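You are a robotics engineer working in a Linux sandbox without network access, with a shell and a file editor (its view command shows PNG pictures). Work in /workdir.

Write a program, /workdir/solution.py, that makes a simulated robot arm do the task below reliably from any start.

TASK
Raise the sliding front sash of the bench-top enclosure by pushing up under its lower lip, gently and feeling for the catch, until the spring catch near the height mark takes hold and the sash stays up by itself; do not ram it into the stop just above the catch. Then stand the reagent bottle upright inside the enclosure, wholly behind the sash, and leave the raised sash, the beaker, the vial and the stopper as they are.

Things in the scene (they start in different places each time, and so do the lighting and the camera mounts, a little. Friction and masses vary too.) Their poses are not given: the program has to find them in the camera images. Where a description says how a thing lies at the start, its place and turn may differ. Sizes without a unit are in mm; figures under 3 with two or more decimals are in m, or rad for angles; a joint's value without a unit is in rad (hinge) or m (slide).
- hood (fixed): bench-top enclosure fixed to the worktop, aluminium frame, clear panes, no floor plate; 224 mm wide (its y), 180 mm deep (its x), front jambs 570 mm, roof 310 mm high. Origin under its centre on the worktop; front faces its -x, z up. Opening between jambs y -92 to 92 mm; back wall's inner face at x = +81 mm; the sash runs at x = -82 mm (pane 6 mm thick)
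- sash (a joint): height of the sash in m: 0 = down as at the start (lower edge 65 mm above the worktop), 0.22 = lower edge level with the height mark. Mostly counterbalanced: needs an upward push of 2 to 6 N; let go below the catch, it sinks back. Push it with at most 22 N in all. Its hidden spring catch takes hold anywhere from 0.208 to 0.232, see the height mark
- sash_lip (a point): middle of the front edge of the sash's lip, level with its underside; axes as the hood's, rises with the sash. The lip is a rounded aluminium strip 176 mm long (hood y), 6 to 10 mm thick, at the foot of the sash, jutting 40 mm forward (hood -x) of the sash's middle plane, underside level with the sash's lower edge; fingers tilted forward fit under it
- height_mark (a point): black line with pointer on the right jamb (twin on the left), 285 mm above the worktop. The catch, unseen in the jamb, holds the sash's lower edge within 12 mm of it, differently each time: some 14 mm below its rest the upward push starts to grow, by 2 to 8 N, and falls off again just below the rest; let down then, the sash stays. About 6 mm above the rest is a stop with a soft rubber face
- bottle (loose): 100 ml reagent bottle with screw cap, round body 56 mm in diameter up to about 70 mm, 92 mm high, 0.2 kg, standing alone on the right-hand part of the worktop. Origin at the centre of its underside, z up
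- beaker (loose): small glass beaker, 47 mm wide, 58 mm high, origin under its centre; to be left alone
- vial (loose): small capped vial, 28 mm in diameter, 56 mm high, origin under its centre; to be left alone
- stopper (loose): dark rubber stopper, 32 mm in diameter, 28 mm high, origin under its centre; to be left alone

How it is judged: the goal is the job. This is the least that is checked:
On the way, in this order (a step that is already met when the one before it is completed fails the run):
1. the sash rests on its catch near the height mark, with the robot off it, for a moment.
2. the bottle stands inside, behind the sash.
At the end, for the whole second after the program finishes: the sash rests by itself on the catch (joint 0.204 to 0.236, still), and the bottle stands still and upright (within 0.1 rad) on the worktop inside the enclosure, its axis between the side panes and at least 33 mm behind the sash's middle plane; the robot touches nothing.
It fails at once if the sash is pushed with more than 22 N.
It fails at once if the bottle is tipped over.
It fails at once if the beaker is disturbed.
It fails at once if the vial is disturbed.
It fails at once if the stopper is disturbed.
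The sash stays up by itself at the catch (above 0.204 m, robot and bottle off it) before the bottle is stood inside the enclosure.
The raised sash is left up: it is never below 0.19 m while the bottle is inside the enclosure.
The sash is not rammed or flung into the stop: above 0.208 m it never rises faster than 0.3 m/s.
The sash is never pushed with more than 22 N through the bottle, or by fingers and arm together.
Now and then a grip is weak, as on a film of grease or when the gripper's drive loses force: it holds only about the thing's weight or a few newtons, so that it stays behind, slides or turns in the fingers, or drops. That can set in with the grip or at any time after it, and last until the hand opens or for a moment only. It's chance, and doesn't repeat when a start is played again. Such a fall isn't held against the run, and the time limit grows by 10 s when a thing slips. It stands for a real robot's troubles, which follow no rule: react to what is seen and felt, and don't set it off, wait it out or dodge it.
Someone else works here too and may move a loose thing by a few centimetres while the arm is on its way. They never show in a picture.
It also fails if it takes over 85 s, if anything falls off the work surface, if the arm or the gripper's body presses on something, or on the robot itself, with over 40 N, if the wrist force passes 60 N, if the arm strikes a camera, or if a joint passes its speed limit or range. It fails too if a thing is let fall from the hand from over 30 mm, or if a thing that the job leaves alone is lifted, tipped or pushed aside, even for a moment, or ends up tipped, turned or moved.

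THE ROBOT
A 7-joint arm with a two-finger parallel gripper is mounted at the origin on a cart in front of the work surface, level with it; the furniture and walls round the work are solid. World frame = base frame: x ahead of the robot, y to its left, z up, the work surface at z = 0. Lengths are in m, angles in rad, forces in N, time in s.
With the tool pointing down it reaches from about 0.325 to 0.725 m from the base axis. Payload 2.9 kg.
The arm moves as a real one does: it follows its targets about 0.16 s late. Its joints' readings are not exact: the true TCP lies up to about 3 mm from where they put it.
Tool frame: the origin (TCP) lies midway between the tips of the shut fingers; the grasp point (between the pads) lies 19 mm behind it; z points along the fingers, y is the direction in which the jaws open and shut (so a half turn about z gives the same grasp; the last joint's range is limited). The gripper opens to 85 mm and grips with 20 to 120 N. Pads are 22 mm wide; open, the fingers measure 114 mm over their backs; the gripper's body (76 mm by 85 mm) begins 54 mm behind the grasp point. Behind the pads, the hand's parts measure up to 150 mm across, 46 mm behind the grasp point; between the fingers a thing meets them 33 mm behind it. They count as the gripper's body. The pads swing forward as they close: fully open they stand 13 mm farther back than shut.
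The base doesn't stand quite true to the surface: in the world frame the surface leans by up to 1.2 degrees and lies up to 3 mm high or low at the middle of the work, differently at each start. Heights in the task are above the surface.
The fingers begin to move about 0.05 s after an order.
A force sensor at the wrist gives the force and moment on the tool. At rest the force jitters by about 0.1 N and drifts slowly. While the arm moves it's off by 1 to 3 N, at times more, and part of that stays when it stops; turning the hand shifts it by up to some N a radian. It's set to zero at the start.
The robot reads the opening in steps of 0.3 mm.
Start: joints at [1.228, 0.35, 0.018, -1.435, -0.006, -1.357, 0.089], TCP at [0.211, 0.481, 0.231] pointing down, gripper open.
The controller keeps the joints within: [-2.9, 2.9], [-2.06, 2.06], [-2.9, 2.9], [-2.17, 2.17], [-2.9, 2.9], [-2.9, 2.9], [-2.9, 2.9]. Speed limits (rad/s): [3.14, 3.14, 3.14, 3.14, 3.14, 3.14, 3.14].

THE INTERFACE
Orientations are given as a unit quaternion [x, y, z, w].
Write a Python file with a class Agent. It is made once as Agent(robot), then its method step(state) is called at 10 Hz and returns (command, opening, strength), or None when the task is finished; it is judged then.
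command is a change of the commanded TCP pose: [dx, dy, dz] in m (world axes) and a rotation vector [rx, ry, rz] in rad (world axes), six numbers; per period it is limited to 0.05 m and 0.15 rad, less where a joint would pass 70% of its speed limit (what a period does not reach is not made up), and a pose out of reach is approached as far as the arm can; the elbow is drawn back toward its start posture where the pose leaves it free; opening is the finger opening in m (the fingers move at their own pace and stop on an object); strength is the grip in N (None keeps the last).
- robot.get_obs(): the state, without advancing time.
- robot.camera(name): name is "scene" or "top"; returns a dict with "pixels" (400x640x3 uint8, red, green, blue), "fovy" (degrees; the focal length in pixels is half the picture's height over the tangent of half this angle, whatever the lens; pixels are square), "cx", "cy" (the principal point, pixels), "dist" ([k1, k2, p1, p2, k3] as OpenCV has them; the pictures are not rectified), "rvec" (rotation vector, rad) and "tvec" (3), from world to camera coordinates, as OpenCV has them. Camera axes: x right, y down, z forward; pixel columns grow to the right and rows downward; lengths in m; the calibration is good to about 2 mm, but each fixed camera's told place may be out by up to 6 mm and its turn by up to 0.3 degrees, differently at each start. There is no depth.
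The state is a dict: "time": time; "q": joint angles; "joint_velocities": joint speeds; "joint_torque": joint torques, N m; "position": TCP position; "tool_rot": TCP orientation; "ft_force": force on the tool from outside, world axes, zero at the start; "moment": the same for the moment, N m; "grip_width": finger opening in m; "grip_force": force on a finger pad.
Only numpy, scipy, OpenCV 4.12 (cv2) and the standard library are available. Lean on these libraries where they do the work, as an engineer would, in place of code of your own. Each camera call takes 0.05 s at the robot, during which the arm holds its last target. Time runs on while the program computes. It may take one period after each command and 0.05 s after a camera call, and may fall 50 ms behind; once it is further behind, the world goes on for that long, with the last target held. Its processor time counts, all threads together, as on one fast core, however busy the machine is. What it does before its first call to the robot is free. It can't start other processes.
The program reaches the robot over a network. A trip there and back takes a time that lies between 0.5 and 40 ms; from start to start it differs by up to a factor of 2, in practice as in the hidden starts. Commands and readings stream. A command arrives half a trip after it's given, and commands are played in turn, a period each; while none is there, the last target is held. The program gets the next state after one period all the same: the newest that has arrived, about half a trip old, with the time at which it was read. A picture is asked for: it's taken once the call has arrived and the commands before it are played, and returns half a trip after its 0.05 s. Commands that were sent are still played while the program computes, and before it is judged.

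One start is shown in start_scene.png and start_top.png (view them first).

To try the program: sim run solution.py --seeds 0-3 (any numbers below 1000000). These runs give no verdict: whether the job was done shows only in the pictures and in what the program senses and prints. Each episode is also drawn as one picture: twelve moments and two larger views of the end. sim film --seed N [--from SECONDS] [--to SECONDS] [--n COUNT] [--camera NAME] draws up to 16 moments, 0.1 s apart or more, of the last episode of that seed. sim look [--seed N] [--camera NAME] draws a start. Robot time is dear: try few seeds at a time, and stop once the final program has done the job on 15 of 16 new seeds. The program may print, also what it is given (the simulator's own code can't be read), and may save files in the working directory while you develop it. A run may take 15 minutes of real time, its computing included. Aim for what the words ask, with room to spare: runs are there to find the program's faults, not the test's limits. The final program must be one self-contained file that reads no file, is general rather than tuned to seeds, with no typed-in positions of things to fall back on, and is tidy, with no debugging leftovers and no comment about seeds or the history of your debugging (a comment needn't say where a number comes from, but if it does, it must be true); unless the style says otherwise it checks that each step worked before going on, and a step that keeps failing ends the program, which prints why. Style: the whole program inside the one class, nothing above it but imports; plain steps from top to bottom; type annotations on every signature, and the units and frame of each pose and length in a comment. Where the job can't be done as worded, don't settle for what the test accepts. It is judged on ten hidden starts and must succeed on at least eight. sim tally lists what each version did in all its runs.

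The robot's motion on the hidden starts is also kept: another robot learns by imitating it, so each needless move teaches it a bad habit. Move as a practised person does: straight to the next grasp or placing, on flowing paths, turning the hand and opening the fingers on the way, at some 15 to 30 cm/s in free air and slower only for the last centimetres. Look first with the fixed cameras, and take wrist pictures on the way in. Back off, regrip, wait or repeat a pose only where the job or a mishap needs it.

View /workdir/start_scene.png

View /workdir/start_top.png

```bash
cd /workdir; ls -la; sim --help; sim run --help; sim look --help; sim film --help; python3 -V; nproc
```

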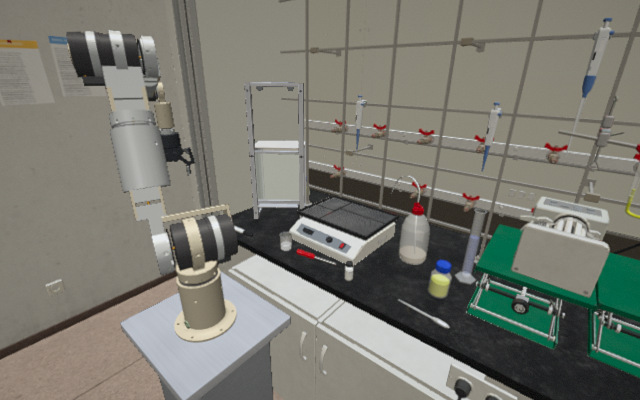

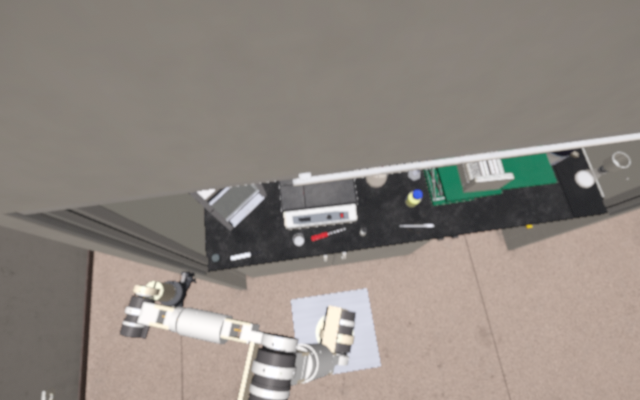

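```text
total 628
drwxr-xr-x  3 agent agent   4096 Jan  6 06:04 .
drwxr-xr-x 23 root  root    4096 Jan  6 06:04 ..
drwxr-xr-x  2 agent agent   4096 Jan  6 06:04 pics
-rw-r--r--  1 agent agent 379579 Jan  1  1970 start_scene.png
-rw-r--r--  1 agent agent 249579 Jan  1  1970 start_top.png
usage: sim [-h] {run,look,film,tally} ...

positional arguments:
  {run,look,film,tally}

options:
  -h, --help            show this help message and exit
usage: sim run [-h] [--seeds SEEDS] [--film] program

positional arguments:
  program

options:
  -h, --help     show this help message and exit
  --seeds SEEDS
  --film
usage: sim look [-h] [--seed SEED] [--camera CAMERA]

options:
  -h, --help       show this help message and exit
  --seed SEED
  --camera CAMERA
usage: sim film [-h] [--seed SEED] [--from START] [--to STOP] [--n N]
                [--camera CAMERA]

options:
  -h, --help       show this help message and exit
  --seed SEED
  --from START
  --to STOP
  --n N
  --camera CAMERA
Python 3.13.15
4
```

```bash
cd /workdir; for s in 1 2 3; do sim look --seed $s; done; ls -la pics; sim tally; python3 -c "import matplotlib; print('mpl')"; pip list 2>/dev/null
```

```text
picture: /workdir/pics/look_1.png
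picture: /workdir/pics/look_2.png
picture: /workdir/pics/look_3.png
total 1112
drwxr-xr-x 2 agent agent   4096 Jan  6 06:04 .
drwxr-xr-x 3 agent agent   4096 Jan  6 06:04 ..
-rw-r--r-- 1 agent agent 372080 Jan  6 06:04 look_1.png
-rw-r--r-- 1 agent agent 376169 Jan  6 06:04 look_2.png
-rw-r--r-- 1 agent agent 376914 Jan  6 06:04 look_3.png
no runs yet
Traceback (most recent call last):
  File "<string>", line 1, in <module>
    import matplotlib; print('mpl')
    ^^^^^^^^^^^^^^^^^
ModuleNotFoundError: No module named 'matplotlib'
```

View /workdir/pics/look_1.png

View /workdir/pics/look_2.png

View /workdir/pics/look_3.png

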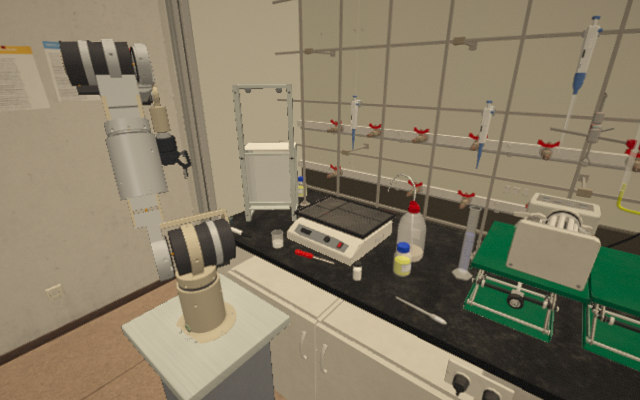

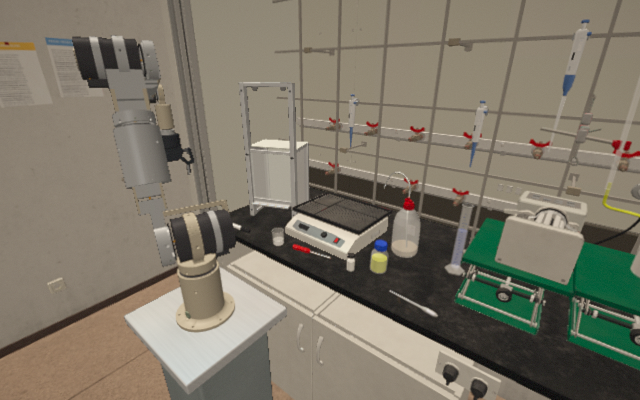

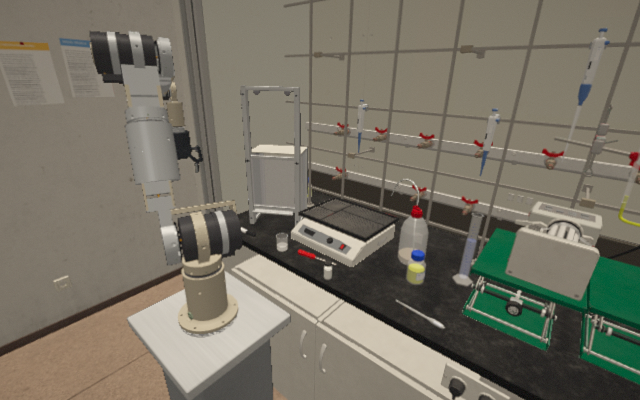

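```bash
cd /workdir; mkdir -p data dev; cat > dev/grab.py <<'E'
import numpy as np, pickle, os, time
class Agent:
    def __init__(self, robot):
        self.r=robot
    def step(self, s):
        d={'state':s}
        for n in ('scene','top'):
            d[n]=[self.r.camera(n) for _ in range(2)]
        key='%.4f'%d['scene'][0]['tvec'][0]
        pickle.dump(d,open('/workdir/data/g_%s.pkl'%key,'wb'))
        print('KEY',key)
        print(s)
        for n in ('scene','top'):
            print({k:v for k,v in d[n][0].items() if k!='pixels'})
        print([a for a in dir(self.r) if not a.startswith('_')])
        return None
E
time sim run dev/grab.py --seeds 0-3; ls data
```

```text
seed 0: ran (1.51 s)
  peaks (forces smoothed over 0.04 s; joint_speed as a share of its limit): {'wrist_N': 0.01, 'joint_speed': 0.0}
  printed:
    KEY -0.2943
    {'time': 0.0, 'q': array([ 1.22635578,  0.35469201,  0.02226428, -1.43475784, -0.00615249,
           -1.35569189,  0.09083156]), 'joint_velocities': array([-0.00089076, -0.00056148, -0.00085863,  0.00084159, -0.00017149,
            0.00110279, -0.00033472]), 'joint_torque': array([-8.49730090e-02, -2.36168726e+01, -1.56059845e+00,  1.71780468e+01,
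           -2.09522530e+00, -1.09384970e-01,  1.50098465e-02]), 'position': array([0.21011513, 0.48190835, 0.22844271]), 'tool_rot': array([ 8.37072912e-01,  5.47087927e-01, -1.89277022e-03,  3.98018468e-04]), 'ft_force': array([0., 0., 0.]), 'moment': array([-0.00348258, -0.00225266, -0.00523835]), 'grip_force': 0.0, 'grip_width': 0.085536}
    {'fovy': 66.7926742443659, 'cx': 320.4755663870742, 'cy': 201.29011351253664, 'dist': array([-0.01625494,  0.        ,  0.        ,  0.        ,  0.        ]), 'rvec': array([ 1.77493323, -0.89639274,  0.55801682]), 'tvec': array([-0.29427313,  0.31131325,  0.81445854])}
    {'fovy': 61.306985513484015, 'cx': 321.4479552954375, 'cy': 202.05908783743232, 'dist': array([-0.00589974,  0.        ,  0.        ,  0.        ,  0.        ]), 'rvec': array([ 1.98046319, -2.147209  ,  0.30620433]), 'tvec': array([0.05579169, 0.52355222, 1.34655361])}
    ['Unreachable', 'camera', 'get_obs']
seed 1: ran (1.51 s)
  peaks (forces smoothed over 0.04 s; joint_speed as a share of its limit): {'wrist_N': 0.41, 'joint_speed': 0.0}
  printed:
    KEY -0.3015
    {'time': 0.0, 'q': array([ 1.23177007e+00,  3.54687625e-01,  2.21880767e-02, -1.43479052e+00,
           -1.20075658e-03, -1.35650771e+00,  9.12215885e-02]), 'joint_velocities': array([-5.68136309e-03,  7.61645252e-06,  1.86569387e-03,  1.85230965e-03,
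            2.84615555e-03,  1.84130140e-03,  6.51927467e-04]), 'joint_torque': array([-4.33329440e-01, -2.31668345e+01, -1.66978679e+00,  1.73034427e+01,
           -1.12564069e+00,  1.18943254e-02,  1.47313985e-02]), 'position': array([0.20599576, 0.48318389, 0.22818814]), 'tool_rot': array([ 0.83600233,  0.54871193, -0.00372053, -0.00121431]), 'ft_force': array([0., 0., 0.]), 'moment': array([ 0.00516926, -0.01182702,  0.00349914]), 'grip_force': 0.0, 'grip_width': 0.085536}
    {'fovy': 66.7926742443659, 'cx': 320.4755663870742, 'cy': 201.29011351253664, 'dist': array([-0.01625494,  0.        ,  0.        ,  0.        ,  0.        ]), 'rvec': array([ 1.80648578, -0.88526179,  0.57207145]), 'tvec': array([-0.3014686 ,  0.31962354,  0.79368164])}
    {'fovy': 61.306985513484015, 'cx': 321.4479552954375, 'cy': 202.05908783743232, 'dist': array([-0.00589974,  0.        ,  0.        ,  0.        ,  0.        ]), 'rvec': array([ 1.93956247, -2.23451024,  0.27948126]), 'tvec': array([0.06649653, 0.48903125, 1.35923818])}
    ['Unreachable', 'camera', 'get_obs']
seed 2: ran (1.51 s)
  peaks (forces smoothed over 0.04 s; joint_speed as a share of its limit): {'wrist_N': 0.83, 'joint_speed': 0.01}
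  printed:
    KEY -0.3059
    {'time': 0.0, 'q': array([ 1.22474317,  0.35487596,  0.02228074, -1.44153036, -0.00582714,
           -1.35549343,  0.09073813]), 'joint_velocities': array([ 3.67465541e-04, -9.99690840e-04, -3.46344512e-06,  1.70310038e-04,
           -7.67625151e-05, -5.83938859e-04, -2.31883010e-06]), 'joint_torque': array([-1.67043429e-03, -2.35448239e+01, -1.54538881e+00,  1.23445324e+01,
           -2.27757130e+00, -8.52539397e-02, -2.56984677e-03]), 'position': array([0.20993094, 0.47911628, 0.22579741]), 'tool_rot': array([ 0.837481  ,  0.54644158, -0.00464819,  0.00235967]), 'ft_force': array([0., 0., 0.]), 'moment': array([ 0.00130186,  0.00679189, -0.00369912]), 'grip_force': 0.0, 'grip_width': 0.085536}
    {'fovy': 66.7926742443659, 'cx': 320.4755663870742, 'cy': 201.29011351253664, 'dist': array([-0.01625494,  0.        ,  0.        ,  0.        ,  0.        ]), 'rvec': array([ 1.79484475, -0.87182348,  0.58375494]), 'tvec': array([-0.30594129,  0.29681668,  0.82007174])}
    {'fovy': 61.306985513484015, 'cx': 321.4479552954375, 'cy': 202.05908783743232, 'dist': array([-0.00589974,  0.        ,  0.        ,  0.        ,  0.        ]), 'rvec': array([ 1.94965193, -2.16919924,  0.29051987]), 'tvec': array([0.05611131, 0.50643421, 1.37188898])}
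    ['Unreachable', 'camera', 'get_obs']
seed 3: ran (1.51 s)
  peaks (forces smoothed over 0.04 s; joint_speed as a share of its limit): {'wrist_N': 0.23, 'joint_speed': 0.0}
  printed:
    KEY -0.2982
    {'time': 0.0, 'q': array([ 1.22369676,  0.34980405,  0.02215688, -1.43475748, -0.00599974,
           -1.35561628,  0.09130765]), 'joint_velocities': array([ 7.13486651e-03, -3.18537252e-04,  4.54623851e-03, -6.04783219e-05,
            3.04546702e-03, -1.19331162e-06, -3.31757297e-05]), 'joint_torque': array([ 4.58382965e-01, -3.54985722e+01, -1.30005815e+00,  1.71807003e+01,
           -2.08751129e+00, -1.00254212e-01,  1.81505215e-02]), 'position': array([0.21140163, 0.48134751, 0.23100278]), 'tool_rot': array([ 8.37965803e-01,  5.45721544e-01,  5.24233227e-05, -1.14346375e-03]), 'ft_force': array([0., 0., 0.]), 'moment': array([-0.00344037, -0.00478273, -0.00731362]), 'grip_force': 0.0, 'grip_width': 0.085536}
    {'fovy': 66.7926742443659, 'cx': 320.4755663870742, 'cy': 201.29011351253664, 'dist': array([-0.01625494,  0.        ,  0.        ,  0.        ,  0.        ]), 'rvec': array([ 1.80669496, -0.8184078 ,  0.60853596]), 'tvec': array([-0.29824374,  0.29442038,  0.80720347])}
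    {'fovy': 61.306985513484015, 'cx': 321.4479552954375, 'cy': 202.05908783743232, 'dist': array([-0.00589974,  0.        ,  0.        ,  0.        ,  0.        ]), 'rvec': array([ 1.98956022, -2.13684577,  0.3099827 ]), 'tvec': array([0.03845082, 0.5033774 , 1.35914864])}
    ['Unreachable', 'camera', 'get_obs']
4 run
g_-0.2943.pkl
g_-0.2982.pkl
g_-0.3015.pkl
g_-0.3059.pkl

real	0m6.613s
user	0m0.029s
sys	0m0.005s
```

```bash
cd /workdir; cat > dev/v.py <<'E'
import numpy as np, cv2, pickle, glob
from scipy.spatial.transform import Rotation as R
keys=['-0.2943','-0.3015','-0.3059','-0.2982']
def load(i): return pickle.load(open('/workdir/data/g_%s.pkl'%keys[i],'rb'))
def K(c):
    f=200/np.tan(np.radians(c['fovy'])/2); return np.array([[f,0,c['cx']],[0,f,c['cy']],[0,0,1]])
def proj(c,P): return cv2.projectPoints(np.asarray(P,float).reshape(-1,3),c['rvec'],c['tvec'],K(c),c['dist'])[0][:,0]
def ray(c,uv):
    n=cv2.undistortPoints(np.array(uv,float).reshape(-1,1,2),K(c),c['dist'])[0,0]
    Rm=cv2.Rodrigues(c['rvec'])[0]; return -Rm.T@c['tvec'], Rm.T@np.r_[n,1]
def hit(c,uv,z=0):
    o,d=ray(c,uv); return o+d*(z-o[2])/d[2]
def crop(c,x0,y0,w,h,s):
    return cv2.resize(c['pixels'][y0:y0+h,x0:x0+w,::-1],None,fx=s,fy=s,interpolation=cv2.INTER_CUBIC)
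E
cd dev; python3 -c "
from v import *
D=[load(i) for i in range(4)]
for d in D: print(ray(d['scene'][0],(320,200)),ray(d['top'][0],(320,200)))
print(np.std(D[0]['scene'][0]['pixels'].astype(float)-D[0]['scene'][1]['pixels']))
cv2.imwrite('../pics/a.png',np.hstack([crop(d['scene'][0],215,70,110,185,4) for d in D]))
cv2.imwrite('../pics/b.png',np.vstack([crop(d['top'][0],180,150,300,130,4) for d in D[:3]]))
cv2.imwrite('../pics/c.png',crop(D[0]['scene'][0],200,150,320,200,5))
"
```

View /workdir/pics/a.png

View /workdir/pics/b.png

View /workdir/pics/c.png

```text
(array([-0.31199297, -0.64587699,  0.57650554]), array([ 0.72481871,  0.58563282, -0.36289472])) (array([0.11687223, 0.03318395, 1.44071717]), array([ 0.29375997, -0.01011285, -0.95585483]))
(array([-0.28624874, -0.62039119,  0.59678262]), array([ 0.7213017 ,  0.57809807, -0.38150626])) (array([0.13992811, 0.04010047, 1.43871952]), array([ 0.2551694 , -0.02685583, -0.96655211]))
(array([-0.31891191, -0.64781017,  0.57693592]), array([ 0.72698002,  0.58134429, -0.3654578 ])) (array([0.09727972, 0.01072962, 1.46017978]), array([ 0.291342  , -0.00244289, -0.95664492]))
(array([-0.31885872, -0.63139708,  0.57173155]), array([ 0.72427639,  0.59330788, -0.35132608])) (array([0.08884387, 0.0222166 , 1.44698496]), array([ 0.29622434, -0.00991719, -0.95509603]))
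1.618189623783895
```

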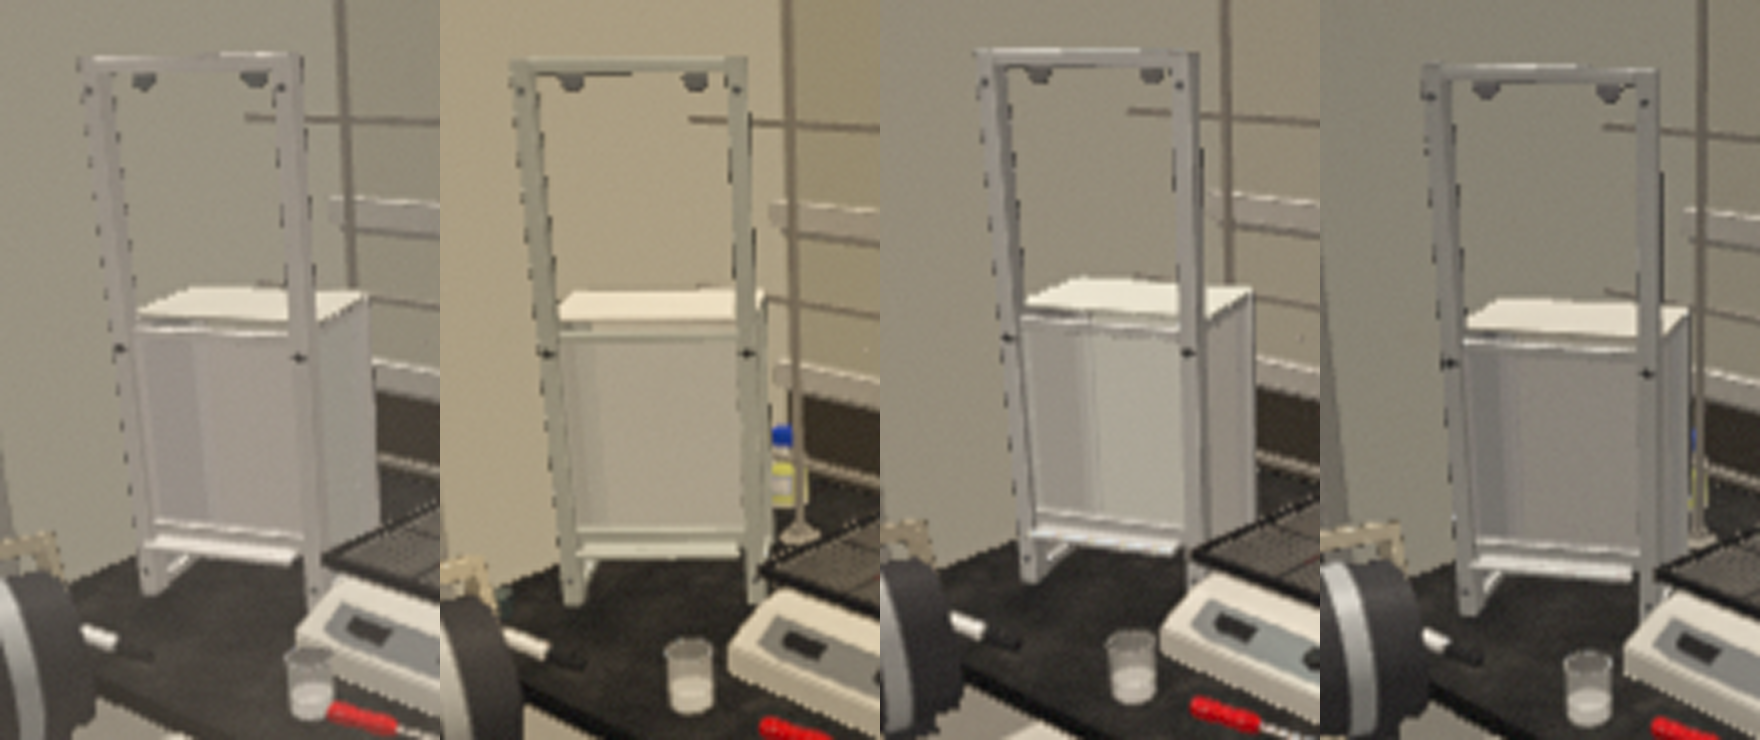

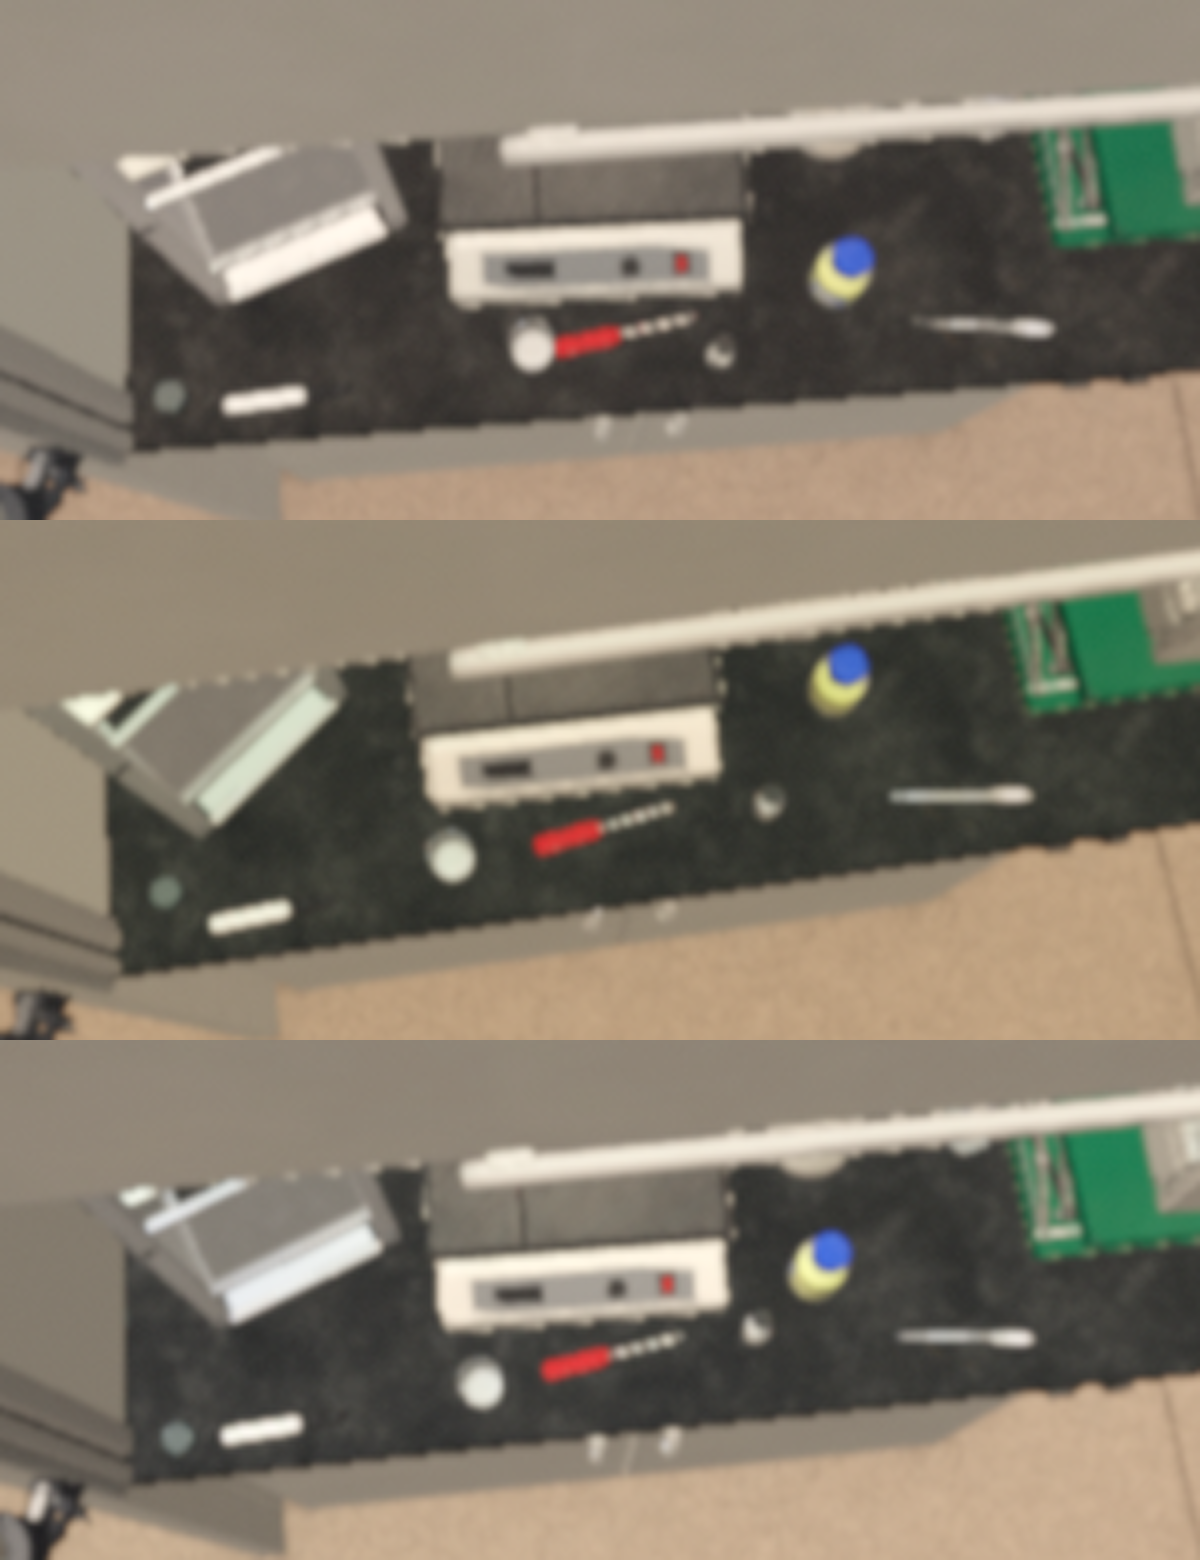

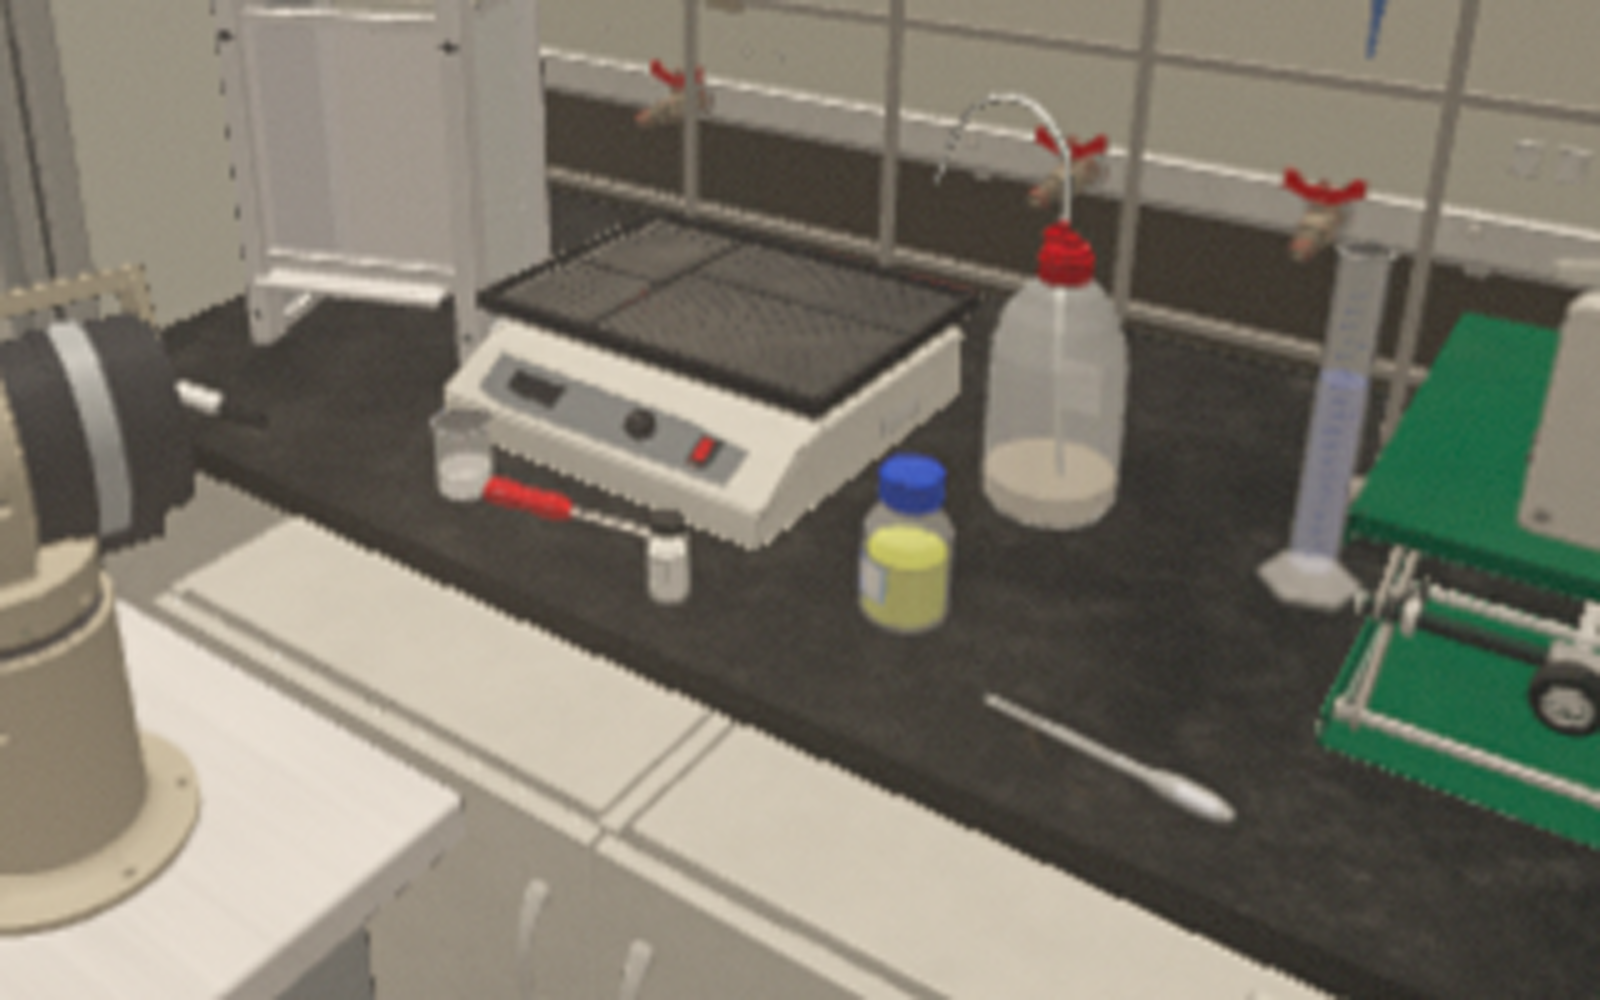

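```bash
cd /workdir/dev; python3 -c "
from v import *
np.set_printoptions(precision=3,suppress=True)
d=load(0); s=d['scene'][0]; t=d['top'][0]
T=lambda x,y,z,i=0:hit(load(i)['top'][0],(180+(x+.5)/4-.5,150+(y-520*i+.5)/4-.5),z)
S=lambda x,y,z:hit(s,(200+(x+.5)/5-.5,150+(y+.5)/5-.5),z)
A=lambda x,y,z,i=0:hit(load(i)['scene'][0],(215+(x-440*i+.5)/4-.5,70+(y+.5)/4-.5),z)
print('lip',T(232,300,.07),T(388,232,.07), T(215,822,.07,1),T(337,708,.07,1),T(232,1325,.07,2),T(382,1250,.07,2))
print('marks',A(121,349,.285),A(299,357,.285),A(547,353,.285,1),A(747,353,.285,1),A(1008,338,.285,2),A(1187,353,.285,2),A(1449,363,.285,3),A(1647,374,.285,3))
print('cap',T(853,257,.088),S(912,468,.092),T(848,664,.088,1),T(832,1250,.088,2))
print('stopper',T(169,396,.028),'marker',T(225,406,.01),T(305,395,.01),'beaker',T(532,350,.02),'vial',T(720,353,.03), T(450,860,.02,1),T(768,802,.03,1),T(757,1328,.03,2))
print('edge',T(135,450,0),T(1100,375,0),'wall',T(130,200,0))
print('shaker',S(755,545,0),S(960,390,0),T(455,305,.0),T(742,292,.0), 'plate',T(441,222,.09),T(748,215,.09),S(818,415,.09),S(482,297,.09),S(975,295,.09))
print('wash',S(1052,500,0),'cyl',S(1312,580,0),'jack',S(1325,735,0),T(1058,245,0))
print('shelf',)
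"
```

```text
lip [0.459 0.369 0.07 ] [0.52  0.204 0.07 ] [0.446 0.371 0.07 ] [0.549 0.234 0.07 ] [0.467 0.365 0.07 ] [0.532 0.201 0.07 ]
marks [0.503 0.422 0.285] [0.571 0.22  0.285] [0.467 0.395 0.285] [0.587 0.226 0.285] [0.493 0.405 0.285] [0.559 0.202 0.285] [0.409 0.349 0.285] [0.522 0.184 0.285]
cap [ 0.448 -0.277  0.088] [ 0.464 -0.264  0.092] [ 0.516 -0.303  0.088] [ 0.474 -0.276  0.088]
stopper [0.371 0.447 0.028] marker [0.359 0.392 0.01 ] [0.364 0.307 0.01 ] beaker [0.391 0.062 0.02 ] vial [ 0.37  -0.136  0.03 ] [0.381 0.139 0.02 ] [ 0.393 -0.204  0.03 ] [ 0.412 -0.194  0.03 ]
edge [0.322 0.491 0.   ] [ 0.318 -0.542  0.   ] wall [0.601 0.5   0.   ]
shaker [ 0.454 -0.152  0.   ] [ 0.75  -0.164  0.   ] [0.451 0.143 0.   ] [ 0.44  -0.171  0.   ] plate [0.52  0.146 0.09 ] [ 0.501 -0.174  0.09 ] [ 0.497 -0.176  0.09 ] [0.526 0.161 0.09 ] [ 0.745 -0.175  0.09 ]
wash [ 0.625 -0.297  0.   ] cyl [ 0.623 -0.475  0.   ] jack [ 0.468 -0.523  0.   ] [ 0.465 -0.524  0.   ]
shelf
```

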